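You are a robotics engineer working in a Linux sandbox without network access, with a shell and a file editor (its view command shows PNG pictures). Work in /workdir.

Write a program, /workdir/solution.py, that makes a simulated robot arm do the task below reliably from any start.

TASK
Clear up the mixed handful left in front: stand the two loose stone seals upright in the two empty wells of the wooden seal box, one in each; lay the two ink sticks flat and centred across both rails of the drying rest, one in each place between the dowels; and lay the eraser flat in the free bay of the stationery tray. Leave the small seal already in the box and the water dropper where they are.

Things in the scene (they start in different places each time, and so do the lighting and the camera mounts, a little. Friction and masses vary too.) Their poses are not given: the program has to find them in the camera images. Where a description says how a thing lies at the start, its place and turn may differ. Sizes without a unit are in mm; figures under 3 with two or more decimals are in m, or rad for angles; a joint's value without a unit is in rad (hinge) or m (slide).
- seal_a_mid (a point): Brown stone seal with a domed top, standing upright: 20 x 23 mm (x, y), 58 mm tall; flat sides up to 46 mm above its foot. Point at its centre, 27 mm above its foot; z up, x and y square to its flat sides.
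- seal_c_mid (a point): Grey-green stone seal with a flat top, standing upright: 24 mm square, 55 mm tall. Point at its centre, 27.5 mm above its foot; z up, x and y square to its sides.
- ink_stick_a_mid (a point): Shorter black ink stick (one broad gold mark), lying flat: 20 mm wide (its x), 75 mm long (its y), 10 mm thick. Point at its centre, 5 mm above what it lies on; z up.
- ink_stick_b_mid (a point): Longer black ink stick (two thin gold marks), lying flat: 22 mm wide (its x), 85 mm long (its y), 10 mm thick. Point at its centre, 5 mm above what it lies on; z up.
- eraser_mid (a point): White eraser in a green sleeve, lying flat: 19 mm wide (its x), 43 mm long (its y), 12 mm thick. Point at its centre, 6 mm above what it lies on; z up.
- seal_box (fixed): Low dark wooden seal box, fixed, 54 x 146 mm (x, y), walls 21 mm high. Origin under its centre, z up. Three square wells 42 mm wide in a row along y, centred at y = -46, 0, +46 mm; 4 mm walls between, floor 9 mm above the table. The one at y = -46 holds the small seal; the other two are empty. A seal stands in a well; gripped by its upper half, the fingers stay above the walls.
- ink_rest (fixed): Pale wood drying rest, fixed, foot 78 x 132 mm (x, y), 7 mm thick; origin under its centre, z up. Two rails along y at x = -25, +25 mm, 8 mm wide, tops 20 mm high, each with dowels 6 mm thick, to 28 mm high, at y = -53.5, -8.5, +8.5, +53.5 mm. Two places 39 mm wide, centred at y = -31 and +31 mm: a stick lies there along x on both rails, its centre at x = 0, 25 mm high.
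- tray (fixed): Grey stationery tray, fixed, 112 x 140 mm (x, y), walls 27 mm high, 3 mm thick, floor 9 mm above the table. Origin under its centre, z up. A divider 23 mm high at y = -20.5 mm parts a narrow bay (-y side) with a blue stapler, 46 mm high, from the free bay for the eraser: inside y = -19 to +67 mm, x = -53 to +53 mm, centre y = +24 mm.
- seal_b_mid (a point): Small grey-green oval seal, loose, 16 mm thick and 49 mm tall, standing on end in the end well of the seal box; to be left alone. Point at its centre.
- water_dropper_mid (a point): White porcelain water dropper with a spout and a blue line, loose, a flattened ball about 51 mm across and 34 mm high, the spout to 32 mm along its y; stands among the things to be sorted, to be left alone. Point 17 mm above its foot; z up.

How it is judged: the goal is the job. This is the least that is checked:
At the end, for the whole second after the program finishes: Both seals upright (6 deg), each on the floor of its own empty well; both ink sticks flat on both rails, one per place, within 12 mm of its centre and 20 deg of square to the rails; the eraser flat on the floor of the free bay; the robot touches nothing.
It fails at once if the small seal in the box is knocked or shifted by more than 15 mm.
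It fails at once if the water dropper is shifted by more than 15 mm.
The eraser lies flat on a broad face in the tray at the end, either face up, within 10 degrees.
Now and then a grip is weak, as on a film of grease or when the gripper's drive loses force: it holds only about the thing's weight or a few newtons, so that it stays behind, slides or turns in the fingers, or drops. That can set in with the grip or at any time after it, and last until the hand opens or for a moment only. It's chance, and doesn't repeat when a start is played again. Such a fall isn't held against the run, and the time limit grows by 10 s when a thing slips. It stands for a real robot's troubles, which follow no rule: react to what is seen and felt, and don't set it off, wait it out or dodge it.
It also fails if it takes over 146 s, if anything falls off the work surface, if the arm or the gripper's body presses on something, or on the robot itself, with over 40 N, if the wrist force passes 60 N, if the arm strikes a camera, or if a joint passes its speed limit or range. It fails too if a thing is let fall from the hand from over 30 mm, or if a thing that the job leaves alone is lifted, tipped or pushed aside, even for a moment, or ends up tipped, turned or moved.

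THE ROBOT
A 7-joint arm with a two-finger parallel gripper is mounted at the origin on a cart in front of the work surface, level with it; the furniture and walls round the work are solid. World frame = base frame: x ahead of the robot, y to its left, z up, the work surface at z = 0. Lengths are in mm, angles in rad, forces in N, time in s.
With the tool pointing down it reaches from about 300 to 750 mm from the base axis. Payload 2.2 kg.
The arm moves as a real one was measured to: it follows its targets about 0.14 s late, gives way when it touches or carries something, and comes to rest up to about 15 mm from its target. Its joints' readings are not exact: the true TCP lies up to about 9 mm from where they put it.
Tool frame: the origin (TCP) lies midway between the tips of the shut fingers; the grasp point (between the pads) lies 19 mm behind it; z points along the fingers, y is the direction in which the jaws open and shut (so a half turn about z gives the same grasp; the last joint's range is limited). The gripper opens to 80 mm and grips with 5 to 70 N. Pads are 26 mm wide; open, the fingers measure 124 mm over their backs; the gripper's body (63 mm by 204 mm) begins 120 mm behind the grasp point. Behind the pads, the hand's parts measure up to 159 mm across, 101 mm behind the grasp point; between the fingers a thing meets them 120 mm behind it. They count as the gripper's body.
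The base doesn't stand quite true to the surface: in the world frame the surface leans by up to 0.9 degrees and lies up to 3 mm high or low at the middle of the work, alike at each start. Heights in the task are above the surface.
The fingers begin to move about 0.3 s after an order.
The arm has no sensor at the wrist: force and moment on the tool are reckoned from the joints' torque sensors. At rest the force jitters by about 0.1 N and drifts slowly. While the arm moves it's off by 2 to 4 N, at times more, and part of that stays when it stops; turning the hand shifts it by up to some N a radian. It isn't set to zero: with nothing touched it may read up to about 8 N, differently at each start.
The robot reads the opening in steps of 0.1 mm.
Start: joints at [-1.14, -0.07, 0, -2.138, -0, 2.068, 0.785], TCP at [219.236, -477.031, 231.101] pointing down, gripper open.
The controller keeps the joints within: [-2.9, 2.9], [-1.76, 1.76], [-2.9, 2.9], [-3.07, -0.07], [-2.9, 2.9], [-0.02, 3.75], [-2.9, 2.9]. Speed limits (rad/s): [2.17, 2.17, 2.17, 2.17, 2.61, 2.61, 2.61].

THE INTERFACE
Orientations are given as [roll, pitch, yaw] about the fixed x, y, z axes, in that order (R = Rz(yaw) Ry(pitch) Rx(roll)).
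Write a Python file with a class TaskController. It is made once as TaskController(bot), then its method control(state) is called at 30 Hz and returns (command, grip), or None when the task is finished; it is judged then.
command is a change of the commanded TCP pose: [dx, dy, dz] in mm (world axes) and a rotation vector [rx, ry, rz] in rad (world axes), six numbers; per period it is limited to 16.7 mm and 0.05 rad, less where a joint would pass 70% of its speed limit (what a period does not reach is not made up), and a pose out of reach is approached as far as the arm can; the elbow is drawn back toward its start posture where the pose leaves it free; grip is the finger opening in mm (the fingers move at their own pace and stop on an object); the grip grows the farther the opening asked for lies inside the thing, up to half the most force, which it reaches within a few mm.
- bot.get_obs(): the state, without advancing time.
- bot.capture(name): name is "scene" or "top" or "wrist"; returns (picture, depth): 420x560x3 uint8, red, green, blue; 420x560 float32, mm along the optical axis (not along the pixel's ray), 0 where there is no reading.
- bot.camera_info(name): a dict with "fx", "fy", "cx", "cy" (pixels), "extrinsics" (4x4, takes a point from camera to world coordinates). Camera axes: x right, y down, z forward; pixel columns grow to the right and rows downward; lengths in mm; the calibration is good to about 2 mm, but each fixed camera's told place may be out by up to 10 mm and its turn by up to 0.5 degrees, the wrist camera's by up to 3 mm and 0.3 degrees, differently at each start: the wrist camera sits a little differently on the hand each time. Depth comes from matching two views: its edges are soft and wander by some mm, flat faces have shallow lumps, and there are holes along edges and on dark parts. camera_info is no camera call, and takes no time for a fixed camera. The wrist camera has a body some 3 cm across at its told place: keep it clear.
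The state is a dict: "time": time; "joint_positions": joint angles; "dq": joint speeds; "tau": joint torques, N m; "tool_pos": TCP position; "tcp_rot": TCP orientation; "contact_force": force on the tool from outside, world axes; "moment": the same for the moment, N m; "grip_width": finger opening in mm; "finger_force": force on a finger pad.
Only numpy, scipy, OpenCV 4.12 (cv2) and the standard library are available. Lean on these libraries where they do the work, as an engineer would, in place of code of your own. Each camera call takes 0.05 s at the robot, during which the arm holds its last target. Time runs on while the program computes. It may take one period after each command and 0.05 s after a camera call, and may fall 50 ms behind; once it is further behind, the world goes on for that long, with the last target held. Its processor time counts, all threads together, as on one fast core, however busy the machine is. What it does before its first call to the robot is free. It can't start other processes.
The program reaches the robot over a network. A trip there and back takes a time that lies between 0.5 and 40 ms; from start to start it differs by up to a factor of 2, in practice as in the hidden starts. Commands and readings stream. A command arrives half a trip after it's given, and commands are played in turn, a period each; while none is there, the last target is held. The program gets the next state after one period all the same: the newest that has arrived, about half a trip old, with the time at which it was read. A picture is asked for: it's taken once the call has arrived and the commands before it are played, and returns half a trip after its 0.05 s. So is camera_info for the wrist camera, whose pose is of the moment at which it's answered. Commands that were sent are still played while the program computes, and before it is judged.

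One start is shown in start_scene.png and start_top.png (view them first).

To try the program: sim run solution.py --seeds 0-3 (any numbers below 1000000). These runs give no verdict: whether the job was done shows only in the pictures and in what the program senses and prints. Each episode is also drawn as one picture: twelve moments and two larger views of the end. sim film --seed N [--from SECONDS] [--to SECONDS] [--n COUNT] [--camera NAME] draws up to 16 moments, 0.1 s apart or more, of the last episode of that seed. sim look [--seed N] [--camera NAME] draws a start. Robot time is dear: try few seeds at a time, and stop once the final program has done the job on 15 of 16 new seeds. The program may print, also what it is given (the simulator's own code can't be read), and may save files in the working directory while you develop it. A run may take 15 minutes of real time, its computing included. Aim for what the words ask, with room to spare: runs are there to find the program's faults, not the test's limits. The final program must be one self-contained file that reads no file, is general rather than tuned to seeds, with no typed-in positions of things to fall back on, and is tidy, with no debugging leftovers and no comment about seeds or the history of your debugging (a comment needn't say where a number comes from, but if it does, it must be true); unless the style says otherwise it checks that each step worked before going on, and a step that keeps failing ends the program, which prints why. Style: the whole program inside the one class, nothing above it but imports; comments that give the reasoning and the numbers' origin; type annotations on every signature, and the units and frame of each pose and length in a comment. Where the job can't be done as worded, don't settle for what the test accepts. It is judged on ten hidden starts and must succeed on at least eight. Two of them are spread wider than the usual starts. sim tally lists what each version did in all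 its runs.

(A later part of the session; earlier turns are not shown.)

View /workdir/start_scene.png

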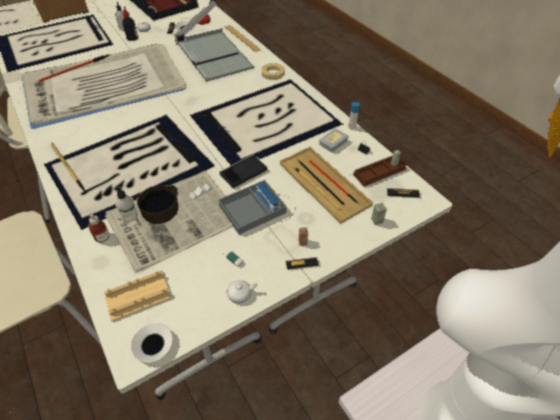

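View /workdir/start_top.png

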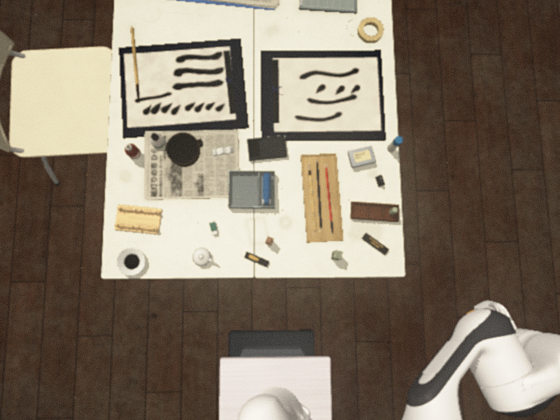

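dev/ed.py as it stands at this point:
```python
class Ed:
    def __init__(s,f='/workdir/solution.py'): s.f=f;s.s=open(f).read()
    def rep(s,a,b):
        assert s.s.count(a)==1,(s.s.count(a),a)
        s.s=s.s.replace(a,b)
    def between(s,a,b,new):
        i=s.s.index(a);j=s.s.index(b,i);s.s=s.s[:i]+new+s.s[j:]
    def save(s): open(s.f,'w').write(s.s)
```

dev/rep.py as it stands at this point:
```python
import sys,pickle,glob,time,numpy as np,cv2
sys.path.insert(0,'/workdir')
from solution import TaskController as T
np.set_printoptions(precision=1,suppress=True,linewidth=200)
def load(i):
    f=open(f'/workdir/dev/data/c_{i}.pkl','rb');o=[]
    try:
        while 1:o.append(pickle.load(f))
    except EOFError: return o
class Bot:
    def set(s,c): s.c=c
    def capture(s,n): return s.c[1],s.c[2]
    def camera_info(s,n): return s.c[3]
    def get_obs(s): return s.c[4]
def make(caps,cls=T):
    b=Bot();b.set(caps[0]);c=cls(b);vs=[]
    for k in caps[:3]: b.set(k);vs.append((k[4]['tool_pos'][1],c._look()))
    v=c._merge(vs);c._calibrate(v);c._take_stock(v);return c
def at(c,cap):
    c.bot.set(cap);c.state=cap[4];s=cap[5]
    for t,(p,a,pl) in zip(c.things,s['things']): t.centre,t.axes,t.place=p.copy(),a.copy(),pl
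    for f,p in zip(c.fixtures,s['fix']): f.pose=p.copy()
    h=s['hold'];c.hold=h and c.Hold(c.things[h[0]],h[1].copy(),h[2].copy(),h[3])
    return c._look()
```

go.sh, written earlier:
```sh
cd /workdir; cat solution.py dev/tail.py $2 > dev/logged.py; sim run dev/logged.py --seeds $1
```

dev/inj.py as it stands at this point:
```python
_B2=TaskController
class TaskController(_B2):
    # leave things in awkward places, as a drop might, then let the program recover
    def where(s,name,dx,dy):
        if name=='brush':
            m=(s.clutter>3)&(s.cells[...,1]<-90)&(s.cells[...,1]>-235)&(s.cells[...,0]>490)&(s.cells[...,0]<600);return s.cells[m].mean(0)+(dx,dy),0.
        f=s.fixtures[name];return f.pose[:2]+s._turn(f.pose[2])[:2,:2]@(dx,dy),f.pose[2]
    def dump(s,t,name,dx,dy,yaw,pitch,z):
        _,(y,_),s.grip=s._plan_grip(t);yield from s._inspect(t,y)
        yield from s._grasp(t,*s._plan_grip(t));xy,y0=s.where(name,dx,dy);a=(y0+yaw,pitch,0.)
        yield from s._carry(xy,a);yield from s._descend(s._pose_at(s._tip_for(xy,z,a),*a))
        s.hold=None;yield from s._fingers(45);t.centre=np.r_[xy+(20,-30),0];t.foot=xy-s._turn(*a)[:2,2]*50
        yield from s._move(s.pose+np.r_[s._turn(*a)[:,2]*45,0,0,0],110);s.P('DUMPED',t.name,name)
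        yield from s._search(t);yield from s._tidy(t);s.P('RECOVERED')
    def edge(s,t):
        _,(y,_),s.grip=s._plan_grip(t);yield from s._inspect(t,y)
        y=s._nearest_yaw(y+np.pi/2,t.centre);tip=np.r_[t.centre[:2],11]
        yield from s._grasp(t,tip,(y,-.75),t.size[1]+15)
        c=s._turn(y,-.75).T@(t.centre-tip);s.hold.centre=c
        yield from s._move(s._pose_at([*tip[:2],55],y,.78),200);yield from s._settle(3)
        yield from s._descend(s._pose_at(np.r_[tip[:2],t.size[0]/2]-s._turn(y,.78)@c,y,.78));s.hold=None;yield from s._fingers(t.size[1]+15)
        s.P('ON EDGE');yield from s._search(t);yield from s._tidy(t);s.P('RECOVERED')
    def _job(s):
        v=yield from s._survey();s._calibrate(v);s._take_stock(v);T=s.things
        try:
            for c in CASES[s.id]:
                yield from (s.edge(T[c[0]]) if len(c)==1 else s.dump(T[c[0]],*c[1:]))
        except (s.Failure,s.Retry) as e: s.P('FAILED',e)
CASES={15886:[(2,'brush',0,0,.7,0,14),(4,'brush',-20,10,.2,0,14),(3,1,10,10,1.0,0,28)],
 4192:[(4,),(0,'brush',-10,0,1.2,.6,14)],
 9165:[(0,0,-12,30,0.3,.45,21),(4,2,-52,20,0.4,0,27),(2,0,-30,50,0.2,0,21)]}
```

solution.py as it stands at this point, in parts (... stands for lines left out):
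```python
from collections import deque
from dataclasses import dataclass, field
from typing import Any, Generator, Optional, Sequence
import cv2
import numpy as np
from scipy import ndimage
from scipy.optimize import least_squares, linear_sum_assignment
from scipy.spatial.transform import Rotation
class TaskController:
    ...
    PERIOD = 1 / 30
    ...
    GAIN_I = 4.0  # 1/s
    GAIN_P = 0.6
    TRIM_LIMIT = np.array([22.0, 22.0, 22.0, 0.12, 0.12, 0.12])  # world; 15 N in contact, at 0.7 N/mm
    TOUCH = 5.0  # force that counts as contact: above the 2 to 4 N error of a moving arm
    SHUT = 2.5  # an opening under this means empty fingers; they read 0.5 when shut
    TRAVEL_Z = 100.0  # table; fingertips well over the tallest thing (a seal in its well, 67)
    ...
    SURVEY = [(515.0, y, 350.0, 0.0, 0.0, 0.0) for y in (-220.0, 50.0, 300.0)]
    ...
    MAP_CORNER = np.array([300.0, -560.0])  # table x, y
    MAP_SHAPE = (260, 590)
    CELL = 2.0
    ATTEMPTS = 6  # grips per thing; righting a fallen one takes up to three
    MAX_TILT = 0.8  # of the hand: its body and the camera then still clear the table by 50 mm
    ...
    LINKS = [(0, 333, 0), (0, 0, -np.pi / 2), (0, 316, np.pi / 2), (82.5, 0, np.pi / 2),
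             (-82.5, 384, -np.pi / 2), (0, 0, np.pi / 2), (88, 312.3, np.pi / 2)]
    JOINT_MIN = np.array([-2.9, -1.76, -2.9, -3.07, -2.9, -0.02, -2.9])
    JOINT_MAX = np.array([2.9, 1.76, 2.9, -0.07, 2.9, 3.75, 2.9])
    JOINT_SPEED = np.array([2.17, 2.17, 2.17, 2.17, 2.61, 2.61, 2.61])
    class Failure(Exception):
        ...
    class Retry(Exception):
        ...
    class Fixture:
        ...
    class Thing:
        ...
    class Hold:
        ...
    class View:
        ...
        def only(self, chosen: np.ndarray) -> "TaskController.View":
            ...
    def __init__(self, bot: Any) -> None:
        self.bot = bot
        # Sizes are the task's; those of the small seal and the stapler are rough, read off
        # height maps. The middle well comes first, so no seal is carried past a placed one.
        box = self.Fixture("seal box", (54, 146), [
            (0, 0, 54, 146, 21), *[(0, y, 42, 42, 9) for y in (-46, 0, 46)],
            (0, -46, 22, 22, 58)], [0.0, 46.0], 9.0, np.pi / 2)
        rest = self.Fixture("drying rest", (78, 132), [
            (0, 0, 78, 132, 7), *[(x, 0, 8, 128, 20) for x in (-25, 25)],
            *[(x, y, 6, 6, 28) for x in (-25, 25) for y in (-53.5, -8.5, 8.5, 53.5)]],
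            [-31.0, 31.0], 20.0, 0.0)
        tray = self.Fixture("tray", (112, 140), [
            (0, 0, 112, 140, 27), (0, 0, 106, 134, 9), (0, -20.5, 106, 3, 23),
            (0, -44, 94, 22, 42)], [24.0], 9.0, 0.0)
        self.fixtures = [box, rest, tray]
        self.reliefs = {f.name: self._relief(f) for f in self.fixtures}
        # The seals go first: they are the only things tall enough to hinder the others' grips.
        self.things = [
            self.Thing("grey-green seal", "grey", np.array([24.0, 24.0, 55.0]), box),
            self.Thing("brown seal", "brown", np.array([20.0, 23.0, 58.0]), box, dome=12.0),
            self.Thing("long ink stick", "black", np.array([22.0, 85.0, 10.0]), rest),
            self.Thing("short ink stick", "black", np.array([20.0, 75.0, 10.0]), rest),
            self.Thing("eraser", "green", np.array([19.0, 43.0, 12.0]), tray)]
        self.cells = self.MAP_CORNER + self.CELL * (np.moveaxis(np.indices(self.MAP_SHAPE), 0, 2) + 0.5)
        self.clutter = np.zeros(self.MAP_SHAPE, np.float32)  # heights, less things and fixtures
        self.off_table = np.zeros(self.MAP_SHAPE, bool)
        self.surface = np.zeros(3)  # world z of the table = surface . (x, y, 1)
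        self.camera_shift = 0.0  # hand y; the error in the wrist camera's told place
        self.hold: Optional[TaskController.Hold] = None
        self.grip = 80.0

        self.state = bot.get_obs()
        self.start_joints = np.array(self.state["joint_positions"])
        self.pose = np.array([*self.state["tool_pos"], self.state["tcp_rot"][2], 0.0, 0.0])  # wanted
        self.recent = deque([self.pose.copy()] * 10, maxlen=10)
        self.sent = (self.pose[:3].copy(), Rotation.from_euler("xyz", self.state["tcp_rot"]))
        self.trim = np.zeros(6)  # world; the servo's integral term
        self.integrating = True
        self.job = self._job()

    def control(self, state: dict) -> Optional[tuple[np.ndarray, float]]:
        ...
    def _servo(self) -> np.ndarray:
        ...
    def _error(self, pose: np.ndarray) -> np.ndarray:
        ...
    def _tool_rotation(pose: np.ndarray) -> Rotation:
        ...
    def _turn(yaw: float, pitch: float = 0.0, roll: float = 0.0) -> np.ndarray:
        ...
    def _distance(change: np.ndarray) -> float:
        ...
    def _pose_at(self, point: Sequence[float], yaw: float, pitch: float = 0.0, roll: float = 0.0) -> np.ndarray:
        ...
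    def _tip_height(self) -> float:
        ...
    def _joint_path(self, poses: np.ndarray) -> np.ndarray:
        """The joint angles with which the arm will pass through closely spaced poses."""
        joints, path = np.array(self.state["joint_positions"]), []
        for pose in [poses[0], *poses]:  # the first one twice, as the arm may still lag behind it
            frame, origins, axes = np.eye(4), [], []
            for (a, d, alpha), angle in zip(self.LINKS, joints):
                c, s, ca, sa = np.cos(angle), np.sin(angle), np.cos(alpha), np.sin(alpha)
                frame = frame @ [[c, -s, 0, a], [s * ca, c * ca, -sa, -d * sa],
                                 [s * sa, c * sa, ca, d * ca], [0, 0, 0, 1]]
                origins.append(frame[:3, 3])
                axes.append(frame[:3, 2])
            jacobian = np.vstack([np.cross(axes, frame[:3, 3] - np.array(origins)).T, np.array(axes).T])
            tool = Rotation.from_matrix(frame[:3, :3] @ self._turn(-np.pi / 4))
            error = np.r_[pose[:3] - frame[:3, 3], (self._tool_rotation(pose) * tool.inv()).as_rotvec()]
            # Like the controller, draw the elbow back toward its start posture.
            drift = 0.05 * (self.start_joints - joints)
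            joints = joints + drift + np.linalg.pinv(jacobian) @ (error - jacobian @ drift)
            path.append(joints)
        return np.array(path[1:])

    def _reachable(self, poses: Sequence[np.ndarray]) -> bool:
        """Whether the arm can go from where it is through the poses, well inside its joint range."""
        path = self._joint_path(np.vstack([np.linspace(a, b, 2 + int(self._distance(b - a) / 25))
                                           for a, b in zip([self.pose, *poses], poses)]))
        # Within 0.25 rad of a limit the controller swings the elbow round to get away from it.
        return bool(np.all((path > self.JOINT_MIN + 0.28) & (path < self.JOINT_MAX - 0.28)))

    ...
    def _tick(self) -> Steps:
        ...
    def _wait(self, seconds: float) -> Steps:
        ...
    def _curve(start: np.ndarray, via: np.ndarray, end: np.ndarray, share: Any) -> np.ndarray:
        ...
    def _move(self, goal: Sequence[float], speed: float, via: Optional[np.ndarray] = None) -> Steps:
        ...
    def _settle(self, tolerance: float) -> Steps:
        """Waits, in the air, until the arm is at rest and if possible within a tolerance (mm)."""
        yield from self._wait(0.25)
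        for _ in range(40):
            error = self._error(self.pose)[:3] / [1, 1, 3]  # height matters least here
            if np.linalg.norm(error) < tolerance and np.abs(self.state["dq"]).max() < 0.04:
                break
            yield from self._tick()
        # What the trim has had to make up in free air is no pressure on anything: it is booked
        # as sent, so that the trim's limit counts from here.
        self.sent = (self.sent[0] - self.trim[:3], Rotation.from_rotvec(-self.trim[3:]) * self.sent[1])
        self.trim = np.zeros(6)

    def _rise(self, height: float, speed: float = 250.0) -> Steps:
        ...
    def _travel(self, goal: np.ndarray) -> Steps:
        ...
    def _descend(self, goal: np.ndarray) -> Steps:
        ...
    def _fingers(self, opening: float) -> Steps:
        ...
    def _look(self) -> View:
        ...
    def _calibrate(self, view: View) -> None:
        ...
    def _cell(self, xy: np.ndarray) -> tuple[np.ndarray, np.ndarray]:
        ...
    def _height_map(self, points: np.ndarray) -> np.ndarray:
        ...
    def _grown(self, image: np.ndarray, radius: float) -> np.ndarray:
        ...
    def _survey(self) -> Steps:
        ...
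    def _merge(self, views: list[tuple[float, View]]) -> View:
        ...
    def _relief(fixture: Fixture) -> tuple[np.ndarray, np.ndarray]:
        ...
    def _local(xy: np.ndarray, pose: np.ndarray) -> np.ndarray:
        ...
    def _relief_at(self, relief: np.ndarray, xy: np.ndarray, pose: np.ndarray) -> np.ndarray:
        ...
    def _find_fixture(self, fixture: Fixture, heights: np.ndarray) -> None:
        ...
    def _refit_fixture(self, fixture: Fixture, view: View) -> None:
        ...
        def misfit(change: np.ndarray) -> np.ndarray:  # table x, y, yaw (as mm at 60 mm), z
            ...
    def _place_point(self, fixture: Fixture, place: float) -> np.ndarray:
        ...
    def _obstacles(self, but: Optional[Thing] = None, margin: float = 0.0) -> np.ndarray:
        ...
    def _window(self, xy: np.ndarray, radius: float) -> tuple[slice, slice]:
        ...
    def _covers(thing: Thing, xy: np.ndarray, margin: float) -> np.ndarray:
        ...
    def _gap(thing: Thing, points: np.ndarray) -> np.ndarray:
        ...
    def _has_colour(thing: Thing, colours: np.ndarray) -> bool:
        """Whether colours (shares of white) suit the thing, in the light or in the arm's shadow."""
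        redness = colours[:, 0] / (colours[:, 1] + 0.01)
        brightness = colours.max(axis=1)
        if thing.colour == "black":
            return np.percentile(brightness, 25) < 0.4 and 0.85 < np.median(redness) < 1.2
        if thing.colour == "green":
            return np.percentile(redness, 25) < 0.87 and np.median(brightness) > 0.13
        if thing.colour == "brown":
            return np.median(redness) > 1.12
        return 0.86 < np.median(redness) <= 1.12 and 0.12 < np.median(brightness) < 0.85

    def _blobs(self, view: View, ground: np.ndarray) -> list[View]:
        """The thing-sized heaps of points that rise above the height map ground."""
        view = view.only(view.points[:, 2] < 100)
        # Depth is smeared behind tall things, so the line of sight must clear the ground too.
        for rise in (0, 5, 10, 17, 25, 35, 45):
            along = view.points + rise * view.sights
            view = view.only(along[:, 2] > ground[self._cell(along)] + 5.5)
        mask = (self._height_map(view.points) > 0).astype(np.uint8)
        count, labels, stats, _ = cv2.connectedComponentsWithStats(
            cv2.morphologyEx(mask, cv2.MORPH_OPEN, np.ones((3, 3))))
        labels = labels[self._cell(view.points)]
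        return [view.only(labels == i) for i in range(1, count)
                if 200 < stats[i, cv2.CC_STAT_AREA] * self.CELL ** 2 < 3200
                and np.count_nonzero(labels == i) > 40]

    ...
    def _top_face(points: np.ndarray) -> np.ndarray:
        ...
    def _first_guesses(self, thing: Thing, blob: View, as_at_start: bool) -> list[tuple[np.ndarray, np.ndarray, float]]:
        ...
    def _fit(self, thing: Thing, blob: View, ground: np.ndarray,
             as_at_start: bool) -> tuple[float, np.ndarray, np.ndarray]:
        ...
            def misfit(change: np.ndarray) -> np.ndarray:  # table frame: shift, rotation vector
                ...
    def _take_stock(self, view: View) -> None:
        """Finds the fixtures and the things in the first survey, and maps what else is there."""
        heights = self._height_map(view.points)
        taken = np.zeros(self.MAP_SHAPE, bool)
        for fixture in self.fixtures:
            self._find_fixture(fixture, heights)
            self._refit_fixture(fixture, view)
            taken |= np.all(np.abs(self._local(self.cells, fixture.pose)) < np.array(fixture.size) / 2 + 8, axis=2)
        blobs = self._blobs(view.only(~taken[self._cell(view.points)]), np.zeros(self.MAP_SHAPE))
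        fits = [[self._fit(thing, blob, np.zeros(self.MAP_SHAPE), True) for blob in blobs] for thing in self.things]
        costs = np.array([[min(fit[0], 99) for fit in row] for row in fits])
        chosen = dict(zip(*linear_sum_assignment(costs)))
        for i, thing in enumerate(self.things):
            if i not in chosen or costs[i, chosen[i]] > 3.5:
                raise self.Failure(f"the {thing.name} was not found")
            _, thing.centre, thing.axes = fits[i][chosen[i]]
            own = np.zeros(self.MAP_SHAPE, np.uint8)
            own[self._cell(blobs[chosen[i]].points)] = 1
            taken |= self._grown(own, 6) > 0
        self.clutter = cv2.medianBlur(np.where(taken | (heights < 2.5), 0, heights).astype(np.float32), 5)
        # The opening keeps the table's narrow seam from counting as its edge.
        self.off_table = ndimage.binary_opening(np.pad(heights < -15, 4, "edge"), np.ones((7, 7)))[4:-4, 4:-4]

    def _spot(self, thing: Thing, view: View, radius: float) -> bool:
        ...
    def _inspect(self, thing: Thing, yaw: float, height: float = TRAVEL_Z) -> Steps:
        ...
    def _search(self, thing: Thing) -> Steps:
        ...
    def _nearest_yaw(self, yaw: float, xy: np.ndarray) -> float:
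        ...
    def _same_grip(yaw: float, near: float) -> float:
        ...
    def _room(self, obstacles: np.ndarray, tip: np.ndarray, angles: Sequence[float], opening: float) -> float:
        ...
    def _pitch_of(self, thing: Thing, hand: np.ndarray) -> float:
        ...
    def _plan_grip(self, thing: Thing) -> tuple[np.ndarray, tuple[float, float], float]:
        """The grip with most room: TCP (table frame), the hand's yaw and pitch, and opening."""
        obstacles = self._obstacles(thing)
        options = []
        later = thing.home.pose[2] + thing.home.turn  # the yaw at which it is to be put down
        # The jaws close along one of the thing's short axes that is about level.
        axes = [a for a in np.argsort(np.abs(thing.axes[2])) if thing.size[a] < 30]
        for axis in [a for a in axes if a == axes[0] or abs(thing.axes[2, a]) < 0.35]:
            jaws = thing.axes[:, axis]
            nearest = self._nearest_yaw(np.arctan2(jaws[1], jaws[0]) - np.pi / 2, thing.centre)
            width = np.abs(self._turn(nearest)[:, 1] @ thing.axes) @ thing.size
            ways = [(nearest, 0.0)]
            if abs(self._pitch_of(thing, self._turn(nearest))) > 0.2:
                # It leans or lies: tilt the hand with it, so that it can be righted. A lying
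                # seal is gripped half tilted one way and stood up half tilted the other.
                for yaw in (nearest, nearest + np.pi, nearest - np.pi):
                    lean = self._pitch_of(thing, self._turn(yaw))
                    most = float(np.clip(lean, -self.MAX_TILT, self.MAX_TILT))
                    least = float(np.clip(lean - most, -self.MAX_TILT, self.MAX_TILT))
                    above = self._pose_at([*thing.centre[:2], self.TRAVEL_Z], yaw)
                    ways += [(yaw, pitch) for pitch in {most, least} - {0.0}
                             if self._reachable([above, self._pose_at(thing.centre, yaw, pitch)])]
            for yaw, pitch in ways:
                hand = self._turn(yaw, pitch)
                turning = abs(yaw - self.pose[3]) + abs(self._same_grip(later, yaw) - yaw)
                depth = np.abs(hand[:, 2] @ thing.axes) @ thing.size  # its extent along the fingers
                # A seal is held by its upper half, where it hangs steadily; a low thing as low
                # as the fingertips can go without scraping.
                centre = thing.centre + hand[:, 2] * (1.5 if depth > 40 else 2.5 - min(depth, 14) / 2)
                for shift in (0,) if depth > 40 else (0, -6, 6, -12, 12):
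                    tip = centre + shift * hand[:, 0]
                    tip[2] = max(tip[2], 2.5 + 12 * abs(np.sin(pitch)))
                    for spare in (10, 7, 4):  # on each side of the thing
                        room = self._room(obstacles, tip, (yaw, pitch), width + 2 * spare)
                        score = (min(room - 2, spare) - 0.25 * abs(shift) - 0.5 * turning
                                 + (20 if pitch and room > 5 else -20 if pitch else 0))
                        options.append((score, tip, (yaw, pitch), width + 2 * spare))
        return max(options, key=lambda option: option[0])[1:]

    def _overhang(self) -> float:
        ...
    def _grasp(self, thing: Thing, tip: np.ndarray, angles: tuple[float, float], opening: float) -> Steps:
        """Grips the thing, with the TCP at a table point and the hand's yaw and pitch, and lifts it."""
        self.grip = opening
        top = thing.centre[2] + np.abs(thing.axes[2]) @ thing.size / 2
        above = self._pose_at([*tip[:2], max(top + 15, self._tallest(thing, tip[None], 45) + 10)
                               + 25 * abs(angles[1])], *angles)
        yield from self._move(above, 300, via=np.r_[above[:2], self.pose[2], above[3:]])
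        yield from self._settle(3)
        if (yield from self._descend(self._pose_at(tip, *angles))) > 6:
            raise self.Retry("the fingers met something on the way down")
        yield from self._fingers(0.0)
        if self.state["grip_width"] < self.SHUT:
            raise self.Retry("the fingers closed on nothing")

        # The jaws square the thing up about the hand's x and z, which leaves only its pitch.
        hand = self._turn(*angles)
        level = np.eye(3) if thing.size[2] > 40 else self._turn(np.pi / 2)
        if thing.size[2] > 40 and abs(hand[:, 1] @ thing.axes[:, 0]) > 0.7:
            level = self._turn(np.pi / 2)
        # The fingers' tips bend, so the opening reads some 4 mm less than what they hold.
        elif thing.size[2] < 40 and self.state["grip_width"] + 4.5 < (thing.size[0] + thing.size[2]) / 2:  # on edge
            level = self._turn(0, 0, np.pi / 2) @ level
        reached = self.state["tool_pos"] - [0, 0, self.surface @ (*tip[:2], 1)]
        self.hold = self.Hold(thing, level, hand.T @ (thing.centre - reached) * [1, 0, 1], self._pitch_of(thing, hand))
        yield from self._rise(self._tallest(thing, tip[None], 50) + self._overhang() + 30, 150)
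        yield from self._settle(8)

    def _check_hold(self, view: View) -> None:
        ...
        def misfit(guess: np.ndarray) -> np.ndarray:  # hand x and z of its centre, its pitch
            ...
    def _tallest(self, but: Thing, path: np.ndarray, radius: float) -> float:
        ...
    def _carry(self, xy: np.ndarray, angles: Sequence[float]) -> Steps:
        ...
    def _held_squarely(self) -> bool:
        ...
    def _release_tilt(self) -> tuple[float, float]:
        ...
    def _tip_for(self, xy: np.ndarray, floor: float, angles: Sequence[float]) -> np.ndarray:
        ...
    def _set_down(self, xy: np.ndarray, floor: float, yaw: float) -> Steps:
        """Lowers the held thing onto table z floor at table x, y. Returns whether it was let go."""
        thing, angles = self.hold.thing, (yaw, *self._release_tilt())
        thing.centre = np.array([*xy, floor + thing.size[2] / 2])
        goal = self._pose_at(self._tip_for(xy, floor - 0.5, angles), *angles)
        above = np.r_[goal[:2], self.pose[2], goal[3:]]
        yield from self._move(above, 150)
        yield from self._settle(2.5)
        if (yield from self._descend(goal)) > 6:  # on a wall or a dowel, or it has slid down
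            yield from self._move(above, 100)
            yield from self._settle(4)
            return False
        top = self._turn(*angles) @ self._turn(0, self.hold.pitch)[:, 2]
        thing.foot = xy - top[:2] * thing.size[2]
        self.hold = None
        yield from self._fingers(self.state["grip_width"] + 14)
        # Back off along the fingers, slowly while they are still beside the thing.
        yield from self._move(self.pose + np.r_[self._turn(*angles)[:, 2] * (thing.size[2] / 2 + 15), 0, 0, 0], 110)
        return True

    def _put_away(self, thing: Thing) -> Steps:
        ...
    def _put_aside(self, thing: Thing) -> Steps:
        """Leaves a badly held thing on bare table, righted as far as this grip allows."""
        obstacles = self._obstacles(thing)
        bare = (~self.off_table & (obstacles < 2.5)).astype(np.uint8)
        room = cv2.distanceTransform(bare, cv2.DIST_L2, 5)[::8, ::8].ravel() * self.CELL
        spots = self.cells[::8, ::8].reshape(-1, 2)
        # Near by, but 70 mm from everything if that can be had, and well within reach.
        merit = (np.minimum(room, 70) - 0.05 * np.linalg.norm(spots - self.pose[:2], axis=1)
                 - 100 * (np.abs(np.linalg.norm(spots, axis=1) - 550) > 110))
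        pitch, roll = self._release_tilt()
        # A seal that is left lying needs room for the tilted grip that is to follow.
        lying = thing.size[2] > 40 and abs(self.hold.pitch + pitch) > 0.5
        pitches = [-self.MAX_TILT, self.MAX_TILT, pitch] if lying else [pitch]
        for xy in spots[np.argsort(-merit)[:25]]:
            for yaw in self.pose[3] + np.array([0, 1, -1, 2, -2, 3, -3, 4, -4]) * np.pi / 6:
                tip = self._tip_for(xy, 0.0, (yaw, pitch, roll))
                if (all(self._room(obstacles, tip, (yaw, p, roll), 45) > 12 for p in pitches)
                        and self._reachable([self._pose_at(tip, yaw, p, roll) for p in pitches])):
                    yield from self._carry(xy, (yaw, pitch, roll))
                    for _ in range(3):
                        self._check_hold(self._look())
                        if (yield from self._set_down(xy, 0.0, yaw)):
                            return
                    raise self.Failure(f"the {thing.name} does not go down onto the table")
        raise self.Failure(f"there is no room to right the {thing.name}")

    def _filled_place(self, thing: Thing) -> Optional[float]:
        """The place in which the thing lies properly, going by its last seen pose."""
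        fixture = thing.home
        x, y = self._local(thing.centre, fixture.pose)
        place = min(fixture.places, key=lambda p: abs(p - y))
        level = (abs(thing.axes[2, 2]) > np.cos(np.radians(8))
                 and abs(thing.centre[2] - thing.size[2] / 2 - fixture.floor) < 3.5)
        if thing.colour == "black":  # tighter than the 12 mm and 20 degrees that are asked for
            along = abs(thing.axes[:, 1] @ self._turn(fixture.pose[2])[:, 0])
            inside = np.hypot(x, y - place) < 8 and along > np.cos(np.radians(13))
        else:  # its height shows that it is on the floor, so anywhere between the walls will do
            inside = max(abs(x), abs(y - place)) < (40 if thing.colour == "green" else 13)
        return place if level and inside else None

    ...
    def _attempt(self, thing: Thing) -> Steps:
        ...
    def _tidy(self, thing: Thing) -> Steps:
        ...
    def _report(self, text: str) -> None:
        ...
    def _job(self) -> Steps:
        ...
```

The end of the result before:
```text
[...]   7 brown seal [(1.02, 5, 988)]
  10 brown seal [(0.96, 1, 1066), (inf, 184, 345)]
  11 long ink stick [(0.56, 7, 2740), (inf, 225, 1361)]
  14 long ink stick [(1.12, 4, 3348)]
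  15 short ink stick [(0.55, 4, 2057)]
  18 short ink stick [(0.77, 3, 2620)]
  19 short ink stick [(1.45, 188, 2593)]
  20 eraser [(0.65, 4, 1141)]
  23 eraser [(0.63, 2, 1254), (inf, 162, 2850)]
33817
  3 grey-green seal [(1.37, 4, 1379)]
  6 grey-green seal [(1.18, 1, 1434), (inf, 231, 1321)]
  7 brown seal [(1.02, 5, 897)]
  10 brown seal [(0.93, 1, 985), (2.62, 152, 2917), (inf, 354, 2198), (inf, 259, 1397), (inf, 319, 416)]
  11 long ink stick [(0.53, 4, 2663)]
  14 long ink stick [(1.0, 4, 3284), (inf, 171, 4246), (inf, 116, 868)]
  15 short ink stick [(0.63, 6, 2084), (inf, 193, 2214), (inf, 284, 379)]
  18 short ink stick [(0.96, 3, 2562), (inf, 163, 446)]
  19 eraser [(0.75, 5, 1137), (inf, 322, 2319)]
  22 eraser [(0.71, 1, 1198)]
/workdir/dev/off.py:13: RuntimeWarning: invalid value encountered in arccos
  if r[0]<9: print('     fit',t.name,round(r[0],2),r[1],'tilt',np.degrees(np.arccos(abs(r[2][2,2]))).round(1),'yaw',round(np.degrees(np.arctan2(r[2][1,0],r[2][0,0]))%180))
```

```bash
cd /workdir; PYTHONPATH=dev python3 - <<'E'
from ed import Ed
e=Ed()
e.between('        if thing.colour == "black":\n            return np.perc','    def _blobs(','''        # Seen in trials, red over green: sleeve 0.55 to 0.8, grey stone 0.9 to 1.0, brown over 1.2.
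        # Ink is under 0.3 of white even where it gleams. The bounds are loose: shape decides.
        if thing.colour == "black":
            return np.percentile(brightness, 25) < 0.55 and 0.7 < np.median(redness) < 1.3
        if thing.colour == "green":
            return np.percentile(redness, 20) < 0.9 and np.median(brightness) > 0.11
        if thing.colour == "brown":
            return np.median(redness) > 1.1
        return 0.8 < np.median(redness) < 1.14 and np.median(brightness) > 0.11

''')
e.rep("costs[i, chosen[i]] > 3.5","costs[i, chosen[i]] > 5")
e.save()
e=Ed('dev/inj.py')
e.rep("""                yield from (s.edge(T[c[0]]) if len(c)==1 else s.dump(T[c[0]],*c[1:]))
""","""              for k in range(3):
                try: yield from (s.edge(T[c[0]]) if len(c)==1 else s.dump(T[c[0]],*c[1:]));break
                except s.Retry as e: s.P('harness retry',e);yield from s._search(T[c[0]])
""")
e.rep("""        y=s._nearest_yaw(y+np.pi/2,t.centre);tip""","""        yield from s._grasp(t,*s._plan_grip(t));xy=np.array([540.,0]);yield from s._carry(xy,(0,0,0));yield from s._set_down(xy,0,0.);yield from s._inspect(t,np.pi/2);y=0
        y=s._nearest_yaw(y+np.pi/2,t.centre);tip""")
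e.rep("9165:[(0,0,-12,30,0.3,.45,21),(4,2,-52,20,0.4,0,27),(2,0,-30,50,0.2,0,21)]","9165:[(4,2,-52,20,0.4,0,27),(2,0,-30,50,0.2,0,21),(1,0,0,30,1.57,-.5,21)]")
e.save()
E
bash dev/go.sh 0,1,3 dev/inj.py | grep -v refit | cut -c1-140
```

```text
seed 0: ran (111.17 s, 2.69 s of it while the program computed)
  peaks (forces smoothed over 0.04 s; joint_speed as a share of its limit): {'wrist_N': 6.02, 'joint_speed': 0.57}
  printed:
    log 15886
    [12.1] #3 spot long ink stick True [496.6 -25.4   5.4] d [1.8 6.9 0.3] tilt 0.6 local [174.  109.8] 35
    [15.0]   descend [-1.4 -0.1 -0.2] dF -0.3 open 42
    [16.3] harness retry it slipped out of the fingers
    [18.2] #4 spot long ink stick True [498.9 -21.9   5.2] d [-3.4  2.4  5.2] tilt 0.5 local [171.4 106.6] 32
    [19.3] #5 spot long ink stick True [500.6 -22.4   5.4] d [ 1.7 -0.4  0.2] tilt 0.5 local [169.7 107.2] 34
    [22.2]   descend [-0.7  0.   0.2] dF -0.9 open 42
    [28.2]   descend [-0.5 -0.3  0.4] dF 0.1 open 0
    [29.7] DUMPED long ink stick brush
    [31.2] #6 spot long ink stick True [ 540.2 -157.5   18.3] d [-24.5  29.1  18.3] tilt 1.3 local [144.5 245.7] 34
    [32.5] #7 spot long ink stick True [ 541.6 -158.2   18.5] d [ 1.4 -0.7  0.2] tilt 2.6 local [143.2 246.6] 34
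    [35.8]   descend [ 0.  -0.1  0.3] dF 1.0 open 42
    [37.7] #8 hold [-0.3  0.   4.2] -1.7 -> [0.8 0.  4.7] -0.7 w 17.9 F 35.0
    [40.3] #9 hold [0.8 0.  4.7] -0.7 -> [0.6 0.  4.6] -0.6 w 17.9 F 35.0
    [43.0]   descend [-0.8 -0.5  0.3] dF 7.4 open 0
    [45.5] #10 spot long ink stick True [655.5 134.3  25.4] d [1.2 0.6 0.4] tilt 0.3 local [ -1.1 -30.1] 0
    [45.5] RECOVERED
    [49.4] #11 spot eraser True [ 429.3 -164.8    6.6] d [ 2.6 -0.1  0.3] tilt 1.8 local [ -61.  -491.5] 5
    [52.0]   descend [-1.1  0.8 -0.4] dF -0.9 open 39
    [56.5]   descend [-0.8  1.2 -0.1] dF 3.7 open 0
    [58.0] DUMPED eraser brush
    [59.7] #12 spot eraser True [ 522.1 -145.2   17.7] d [-22.6  31.3  17.7] tilt 22.5 local [  25.5 -452.5] 22
    [61.0] #13 spot eraser True [ 523.2 -144.5   18.2] d [1.2 0.6 0.5] tilt 21.7 local [  26.5 -451.6] 25
    [64.4]   descend [ 0.9 -0.   0.7] dF 2.4 open 41
    [66.1] #14 hold [-1.5  0.   4.4] 0.0 -> [-4.7  0.   1.7] 3.7 w 13.0 F 35.0
    [71.6] #15 hold [-4.7  0.   1.7] 3.7 -> [-4.2  0.   1.7] 3.2 w 13.0 F 35.0
    [75.8]   descend [-0.2  0.2  2.5] dF 5.4 open 0
    [78.5] #16 spot eraser True [601.3 326.6  15.8] d [2.1 1.2 0.8] tilt 0.9 local [ 1.7 25.2] 3
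    [78.5] RECOVERED
    [80.3] #17 spot short ink stick True [431.8 107.3   5. ] d [ 3.4  8.4 -0.2] tilt 1.2 local [224.2 -27.4] -42
    [83.2]   descend [-0.7 -0.4 -0.2] dF -0.9 open 40
    [89.2]   descend [-0.6 -0.2  0.3] dF 0.2 open 0
    [90.6] DUMPED short ink stick 1
    [92.2] #18 spot short ink stick True [653.2  88.6  25.6] d [-15.6  25.4  25.6] tilt 80.3 local [10.3 15.5] -1
    [96.0] #19 spot short ink stick True [647.8  87.   30. ] d [-5.4 -1.6  4.3] tilt 10.6 local [11.5 16.5] -35
    [99.4]   descend [-0.5 -0.5  0.4] dF 2.6 open 42
    [101.4] #20 hold [-0.3 -0.   4.9] -6.7 -> [0.6 0.  6.6] -6.6 w 15.8 F 35.0
    [103.1] #21 hold [0.6 0.  6.6] -6.6 -> [0.5 0.  6.5] -6.5 w 15.8 F 35.0
    [106.4]   descend [-0.2  0.1  0.3] dF 1.6 open 0
    [109.5] #22 spot short ink stick True [659.9  75.   24.9] d [ 0.3  0.9 -0.1] tilt 0.4 local [-0.3 30.5] 0
    [109.5] #22 spot long ink stick True [654.1 133.9  25.4] d [-1.5 -0.4  0. ] tilt 0.5 local [ -1.3 -28.3] 0
    [109.5] RECOVERED
seed 1: ran (123.83 s, 2.54 s of it while the program computed)
  peaks (forces smoothed over 0.04 s; joint_speed as a share of its limit): {'wrist_N': 8.35, 'joint_speed': 0.55}
  printed:
    log 4192
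    [13.0] #3 spot eraser True [503.5 -54.4   6.5] d [-1.1  1.6  0.1] tilt 1.0 local [ -88.  -392.9] 32
    [16.1]   descend [0.1 0.3 0.6] dF 0.4 open 39
    [20.8]   descend [-0.8  0.5  1.4] dF 5.2 open 0
    [24.5] #4 spot eraser True [540.5  -3.    6.5] d [ 0.5 -3.   0.5] tilt 0.9 local [ -50.9 -341.5] -1
    [27.8]   descend [-0.4  0.7 -2. ] dF -0.5 open 58
    [28.9] harness retry the fingers closed on nothing
    [32.2] #5 spot eraser True [559.3   7.1   6.4] d [18.9 10.  -0.1] tilt 1.3 local [ -32.  -331.5] 27
    [34.0] #6 spot eraser True [557.7  10.3   6.5] d [-1.6  3.2  0.1] tilt 1.6 local [ -33.6 -328.3] 25
    [37.2]   descend [-0.1 -0.5  0.6] dF -2.0 open 33
    [42.5]   descend [-0.9  0.4  1. ] dF 4.0 open 0
    [46.2] #7 spot eraser True [541.3  -3.1   6.6] d [ 1.3 -3.1  0.6] tilt 1.5 local [ -50.1 -341.7] 0
    [49.8]   descend [0.7 1.2 0.5] dF 0.1 open 58
    [50.9] harness retry the fingers closed on nothing
    [54.2] #8 spot eraser True [558.8   7.9   6.3] d [17.4 11.  -0.3] tilt 0.8 local [ -32.6 -330.7] 30
    [56.0] #9 spot eraser True [557.5  11.    6.5] d [-1.3  3.1  0.2] tilt 0.5 local [ -33.8 -327.6] 31
    [59.1]   descend [-0.1 -0.6  0.7] dF -1.2 open 33
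    [64.5]   descend [-1.   0.6  1. ] dF 5.0 open 0
    [68.2] #10 spot eraser True [540.9  -2.9   6.4] d [ 0.9 -2.9  0.4] tilt 1.7 local [ -50.5 -341.5] -2
    [71.7]   descend [0.7 1.2 0.5] dF -0.3 open 58
    [72.8] harness retry the fingers closed on nothing
    [76.2] #11 spot eraser True [558.4   7.6   6.4] d [17.5 10.5 -0.1] tilt 1.0 local [ -33. -331.] 29
    [77.5] #12 spot grey-green seal True [614.5 -38.7  27.7] d [15.3 -1.5 -0.1] tilt 0.0 local [ -55.5 -107.6] -15
    [81.0]   descend [-1.1  0.1  0.5] dF 0.4 open 44
    [85.4]   descend [ 0.7 -0.4  0.5] dF 0.2 open 0
    [86.8] DUMPED grey-green seal brush
    [89.9] #13 spot grey-green seal True [ 534.1 -145.9   25.2] d [-21.1  38.5  25.2] tilt 87.4 local [-156.6 -195.4] -8
    [91.2] #14 spot grey-green seal True [ 535.3 -145.6   25.3] d [1.2 0.3 0.1] tilt 87.7 local [-155.4 -195.4] -22
    [95.6]   descend [-0.1 -0.8  0.6] dF -1.7 open 44
    [97.3] #15 hold [ 0.5  0.  -1.7] 41.8 -> [2.2 0.  1.7] 41.7 w 21.8 F 34.9
    97.3 s: the grey-green seal is put on the table for a better grip
    [101.6] #16 hold [2.2 0.  1.7] 41.7 -> [1.9 0.  1.8] 41.9 w 21.8 F 34.9
    [104.7]   descend [1.  0.6 1.3] dF 1.4 open 0
    [108.6] #17 spot grey-green seal True [528.   80.9  27.8] d [ 3.  -0.1  0.3] tilt 0.0 local [-114.7   27.6] -19
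    [109.5] #18 spot grey-green seal True [526.6  81.5  27.7] d [-1.4  0.6 -0. ] tilt 0.0 local [-116.    28.5] -23
    [113.0]   descend [-0.9 -0.3  0.3] dF 1.8 open 44
    [114.5] #19 hold [ 0.4  0.  -1. ] 0.0 -> [ 2.3  0.  -0.3] 0.2 w 21.9 F 35.0
    [116.5] #20 hold [ 2.3  0.  -0.3] 0.2 -> [ 2.3  0.  -0.4] -0.1 w 21.9 F 35.0
    [119.3]   descend [-1.1 -0.4  0.3] dF 0.1 open 0
    [122.2] #21 spot grey-green seal True [642.8  76.8  36.4] d [-1.8 -1.3 -0.1] tilt 0.0 local [-1.2 -1.1] 1
    [122.2] RECOVERED
seed 3: stopped at 146.01 s: out of time (146.01 s, 0.99 s of it while the program computed)
  peaks (forces smoothed over 0.04 s; joint_speed as a share of its limit): {'wrist_N': 4.25, 'joint_speed': 0.65}
  printed:
    log 9165
    [11.5] #3 spot eraser True [472.8 138.8   6.7] d [1.7 5.6 0.6] tilt 1.2 local [-106.  -162.9] -15
    [14.7]   descend [0.1 0.1 0.7] dF -0.1 open 39
    [19.9]   descend [ 1.7 -0.8  0.8] dF 6.0 open 0
    [21.3] DUMPED eraser 2
    [23.1] #4 spot eraser True [533.3 319.7  28.7] d [-13.1  27.9  28.7] tilt 45.2 local [-45.3  17.8] 11
    [24.4] #5 spot eraser True [533.2 319.8  29. ] d [-0.1  0.1  0.3] tilt 45.5 local [-45.7  17.8] 13
    [38.0]   descend [-37.4   0.   -0.7] dF -0.5 open 48
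    38.9 s: eraser: the fingers closed on nothing
seed 0 drawn, picture: /workdir/pics/film_26_0.png
seed 1 drawn, picture: /workdir/pics/film_26_1.png
seed 3 drawn, picture: /workdir/pics/film_26_3.png
3 run
```

```bash
cd /workdir; sim film --seed 3 --from 24 --to 42 --n 12 --camera scene; python3 - <<'E'
import sys;sys.path.insert(0,'/workdir/dev')
from rep import *
np.set_printoptions(precision=2)
caps=load(9165);c=make(caps);v=at(c,caps[5]);t=c.things[4];st=caps[5][4];c.pose=np.r_[st['tool_pos'],st['tcp_rot'][2],0,0];c._spot(t,v,100);print(c.pose,st['joint_positions'])
tip,a,o=c._plan_grip(t);print(tip,a,o)
above=c._pose_at([*tip[:2],80],*a);path=c._curve(c.pose,np.r_[above[:2],c.pose[2],above[3:]],above,np.linspace(0,1,21)[:,None])
print(c._joint_path(path))
E
```

```text
picture: /workdir/pics/part_1_3.png
[470.55 309.37 100.84   0.19   0.     0.  ] [ 0.56  0.2   0.02 -2.15  0.    2.35  1.17]
[525.94 318.12  29.78] (np.float64(3.3666378204033416), -0.7484810637581512) 47.76391199699143
[[ 0.51  0.2   0.07 -2.15 -0.02  2.35  1.19]
 [ 0.46  0.17  0.12 -2.22 -0.06  2.46  0.91]
 [ 0.39  0.14  0.18 -2.29 -0.02  2.57  0.57]
 [ 0.3   0.14  0.24 -2.32  0.12  2.65  0.15]
 [ 0.19  0.15  0.32 -2.31  0.32  2.64 -0.31]
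 [ 0.09  0.19  0.38 -2.25  0.44  2.55 -0.69]
 [ 0.02  0.26  0.41 -2.16  0.44  2.43 -0.94]
 [-0.04  0.34  0.44 -2.04  0.4   2.29 -1.13]
 [-0.07  0.44  0.46 -1.91  0.33  2.15 -1.27]
 [-0.08  0.55  0.48 -1.76  0.24  2.   -1.37]
 [-0.07  0.66  0.51 -1.6   0.16  1.86 -1.45]
 [-0.04  0.77  0.53 -1.43  0.08  1.71 -1.53]
 [ 0.    0.88  0.54 -1.25  0.01  1.57 -1.59]
 [ 0.06  0.99  0.55 -1.07 -0.06  1.43 -1.66]
 [ 0.13  1.1   0.55 -0.86 -0.12  1.28 -1.73]
 [ 0.23  1.23  0.54 -0.59 -0.17  1.12 -1.8 ]
 [ 0.5   1.62  0.47  0.24 -0.22  0.72 -1.92]
 [ 0.34  1.36  0.46 -0.32 -0.18  0.95 -1.94]
 [ 0.04  0.76  0.5  -1.54 -0.11  1.49 -1.87]
 [ 0.21  1.15  0.49 -0.81 -0.19  1.15 -1.91]
 [ 0.43  1.5   0.46 -0.06 -0.25  0.82 -2.01]]
```

```bash
cd /workdir; PYTHONPATH=dev python3 - <<'E'
from ed import Ed
e=Ed()
e.rep("""            joints = joints + drift + np.linalg.pinv(jacobian) @ (error - jacobian @ drift)
""","""            step = drift + np.linalg.pinv(jacobian) @ (error - jacobian @ drift)
            joints = joints + step / max(1.0, np.abs(step).max() / 0.4)  # bounded at a singularity
""")
e.rep("""        return bool(np.all((path > self.JOINT_MIN + 0.28) & (path < self.JOINT_MAX - 0.28)))
""","""        # With joint 4 above -0.95 the arm is nearly stretched out, and follows badly.
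        return bool(np.all((path > self.JOINT_MIN + 0.28) & (path < self.JOINT_MAX - 0.28))
                    and path[:, 3].max() < -0.95)
""")
e.rep("""                    above = self._pose_at([*thing.centre[:2], self.TRAVEL_Z], yaw)
                    ways += [(yaw, pitch) for pitch in {most, least} - {0.0}
                             if self._reachable([above, self._pose_at(thing.centre, yaw, pitch)])]
""","""                    above = [*thing.centre[:2], self.TRAVEL_Z]
                    for pitch in (most, least or most / 2):
                        if self._reachable([self._pose_at(above, yaw), self._pose_at(above, yaw, pitch),
                                            self._pose_at(thing.centre, yaw, pitch)]):
                            ways.append((yaw, pitch))
                            break
""")
e.rep("""and self._reachable([self._pose_at(tip, yaw, p, roll) for p in pitches])):""","""and self._reachable([self._pose_at(tip + [0, 0, up], yaw, p, roll)
                                             for p in pitches for up in (70, 0)])):""")
e.rep("""        self.trim = np.zeros(6)

""","""        self.trim = np.zeros(6)
        return bool(np.linalg.norm(error) < tolerance + 3)

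""")
e.rep('''"""Waits, in the air, until the arm is at rest and if possible within a tolerance (mm)."""''','''"""Waits in the air for rest within a tolerance (mm). Returns whether it came near that."""''')
e.rep("""        yield from self._settle(3)
""","""        if not ((yield from self._settle(3)) or (yield from self._settle(3))):
            raise self.Retry("the hand did not get above it")
""")
e.rep("""        yield from self._settle(2.5)
""","""        if not (yield from self._settle(2.5)):
            return False
""")
e.rep("""                for shift in (0,) if depth > 40 else (0, -6, 6, -12, 12):
                    tip = centre + shift * hand[:, 0]
""","""                for shift, up in [(0, 0)] + [(x, z) for x in (0, -6, 6, -12, 12) for z in (0, 3) if depth < 45]:
                    tip = centre + hand @ [shift, 0, up]
""")
e.rep("0.25 * abs(shift) -","0.25 * abs(shift) - up -")
e.rep("(1.5 if depth > 40 else","(1.5 if depth > 45 else")
e.save()
e=Ed('dev/inj.py')
e.rep("xy=np.array([540.,0])","xy=np.array([545.,70])")
e.rep("tip=np.r_[t.centre[:2],11]","tip=np.r_[t.centre[:2],8.5]")
e.save()
E
sim film --seed 1 --from 27.2 --to 29.4 --n 12 --camera wrist; bash dev/go.sh 3 dev/inj.py | grep -v refit | cut -c1-140
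```

```text
picture: /workdir/pics/part_2_1.png
seed 3: ran (103.02 s, 2.53 s of it while the program computed)
  peaks (forces smoothed over 0.04 s; joint_speed as a share of its limit): {'wrist_N': 4.91, 'joint_speed': 0.59}
  printed:
    log 9165
    [11.3] #3 spot eraser True [472.9 138.6   6.7] d [2.6 5.8 0.6] tilt 1.4 local [-105.6 -163.2] -13
    [14.2]   descend [-0.8 -0.1  0.7] dF 0.6 open 39
    [19.7]   descend [ 1.3 -0.5  0.7] dF 5.6 open 0
    [21.2] DUMPED eraser 2
    [23.0] #4 spot eraser True [533.2 319.3  28.9] d [-13.4  27.5  28.9] tilt 45.0 local [-45.9  17.4] 14
    [24.3] #5 spot eraser True [532.9 319.8  29.2] d [-0.2  0.5  0.3] tilt 46.2 local [-46.  18.] 14
    [28.2]   descend [-1.3 -0.3  0.2] dF 0.9 open 49
    [29.7] #6 hold [11.8 -0.   4.7] 21.4 -> [11.6  0.   3.7] 18.3 w 16.4 F 8.5
    29.7 s: the eraser is put on the table for a better grip
    [33.0] #7 hold [11.6  0.   3.7] 18.3 -> [11.7  0.   3.8] 18.0 w 16.4 F 8.5
    [36.6]   descend [0.4 0.3 0.6] dF 2.4 open 0
    [39.6] #8 spot eraser True [525.9 161.7   6.8] d [0.9 0.7 0.8] tilt 1.8 local [ -53.5 -140.1] 42
    [40.5] #9 spot eraser True [526.7 160.8   6.7] d [ 0.8 -1.  -0.1] tilt 1.3 local [ -52.8 -141. ] 41
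    [43.7]   descend [ 0.1 -0.6  0.6] dF 0.3 open 39
    [45.5] #10 hold [0.1 0.  4.3] 0.8 -> [0.  0.  4.6] 2.2 w 13.8 F 35.0
    [48.0] #11 hold [0.  0.  4.6] 2.2 -> [-0.2  0.   4.5] 2.3 w 13.8 F 35.0
    [51.1]   descend [-0.3 -0.1  1.2] dF 3.6 open 0
    [53.7] #12 spot eraser True [580.8 325.1  15.8] d [ 2.  -0.8  0.8] tilt 1.8 local [ 1.8 23.3] -5
    [53.7] RECOVERED
    [57.0] #13 spot long ink stick True [536.7 -34.5   5.3] d [-0.3  1.6  0.1] tilt 0.3 local [  60.6 -272.9] 39
    [60.0]   descend [-1.4  0.3  0.4] dF 3.0 open 42
    [65.7]   descend [ 0.2 -0.4  1. ] dF 3.4 open 0
    [67.2] DUMPED long ink stick 0
    [68.9] #14 spot long ink stick True [563.3 122.7   5.2] d [-60.6  27.4   5.2] tilt 0.3 local [  65.9 -432.3] 31
    [70.5] #15 spot long ink stick True [563.1 124.1   5.4] d [-0.2  1.4  0.2] tilt 0.2 local [  66.4 -433.6] 30
    [73.7]   descend [-0.  -0.1  0.4] dF 0.6 open 42
    [75.7] #16 hold [-0.5  0.   3.1] 0.1 -> [-0.2  0.   3.7] 0.8 w 17.4 F 35.0
    [79.3] #17 hold [-0.2  0.   3.7] 0.8 -> [-0.7  0.   3.7] 0.6 w 17.4 F 35.0
    [81.6]   descend [-0.2  0.1  1.2] dF 5.7 open 0
    [84.1] #18 spot long ink stick True [ 548.  -282.9   25.4] d [0.4 0.7 0.4] tilt 1.6 local [ -0.2 -31.2] 1
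    [84.1] RECOVERED
    [87.7] #19 spot brown seal True [458.5 214.5  27.5] d [0.2 4.5 0.7] tilt 0.0 local [-171.7  145.3] 40
    [90.4]   descend [ 0.3 -0.4  0.5] dF 1.7 open 40
    [97.3]   descend [-0.2 -1.5 -0.8] dF -1.6 open 0
    [98.8] DUMPED brown seal 0
    [100.1] #20 spot brown seal True [635.6 123.5  35.8] d [-20.9  44.3  35.8] tilt 0.0 local [ 0.5 44.6] -3
    [101.4] #21 spot brown seal True [635.9 122.9  35.8] d [ 0.4 -0.6 -0. ] tilt 0.0 local [ 0.7 43.9] -1
    [101.4] RECOVERED
seed 3 drawn, picture: /workdir/pics/film_27_3.png
1 run
```

View /workdir/pics/part_2_1.png

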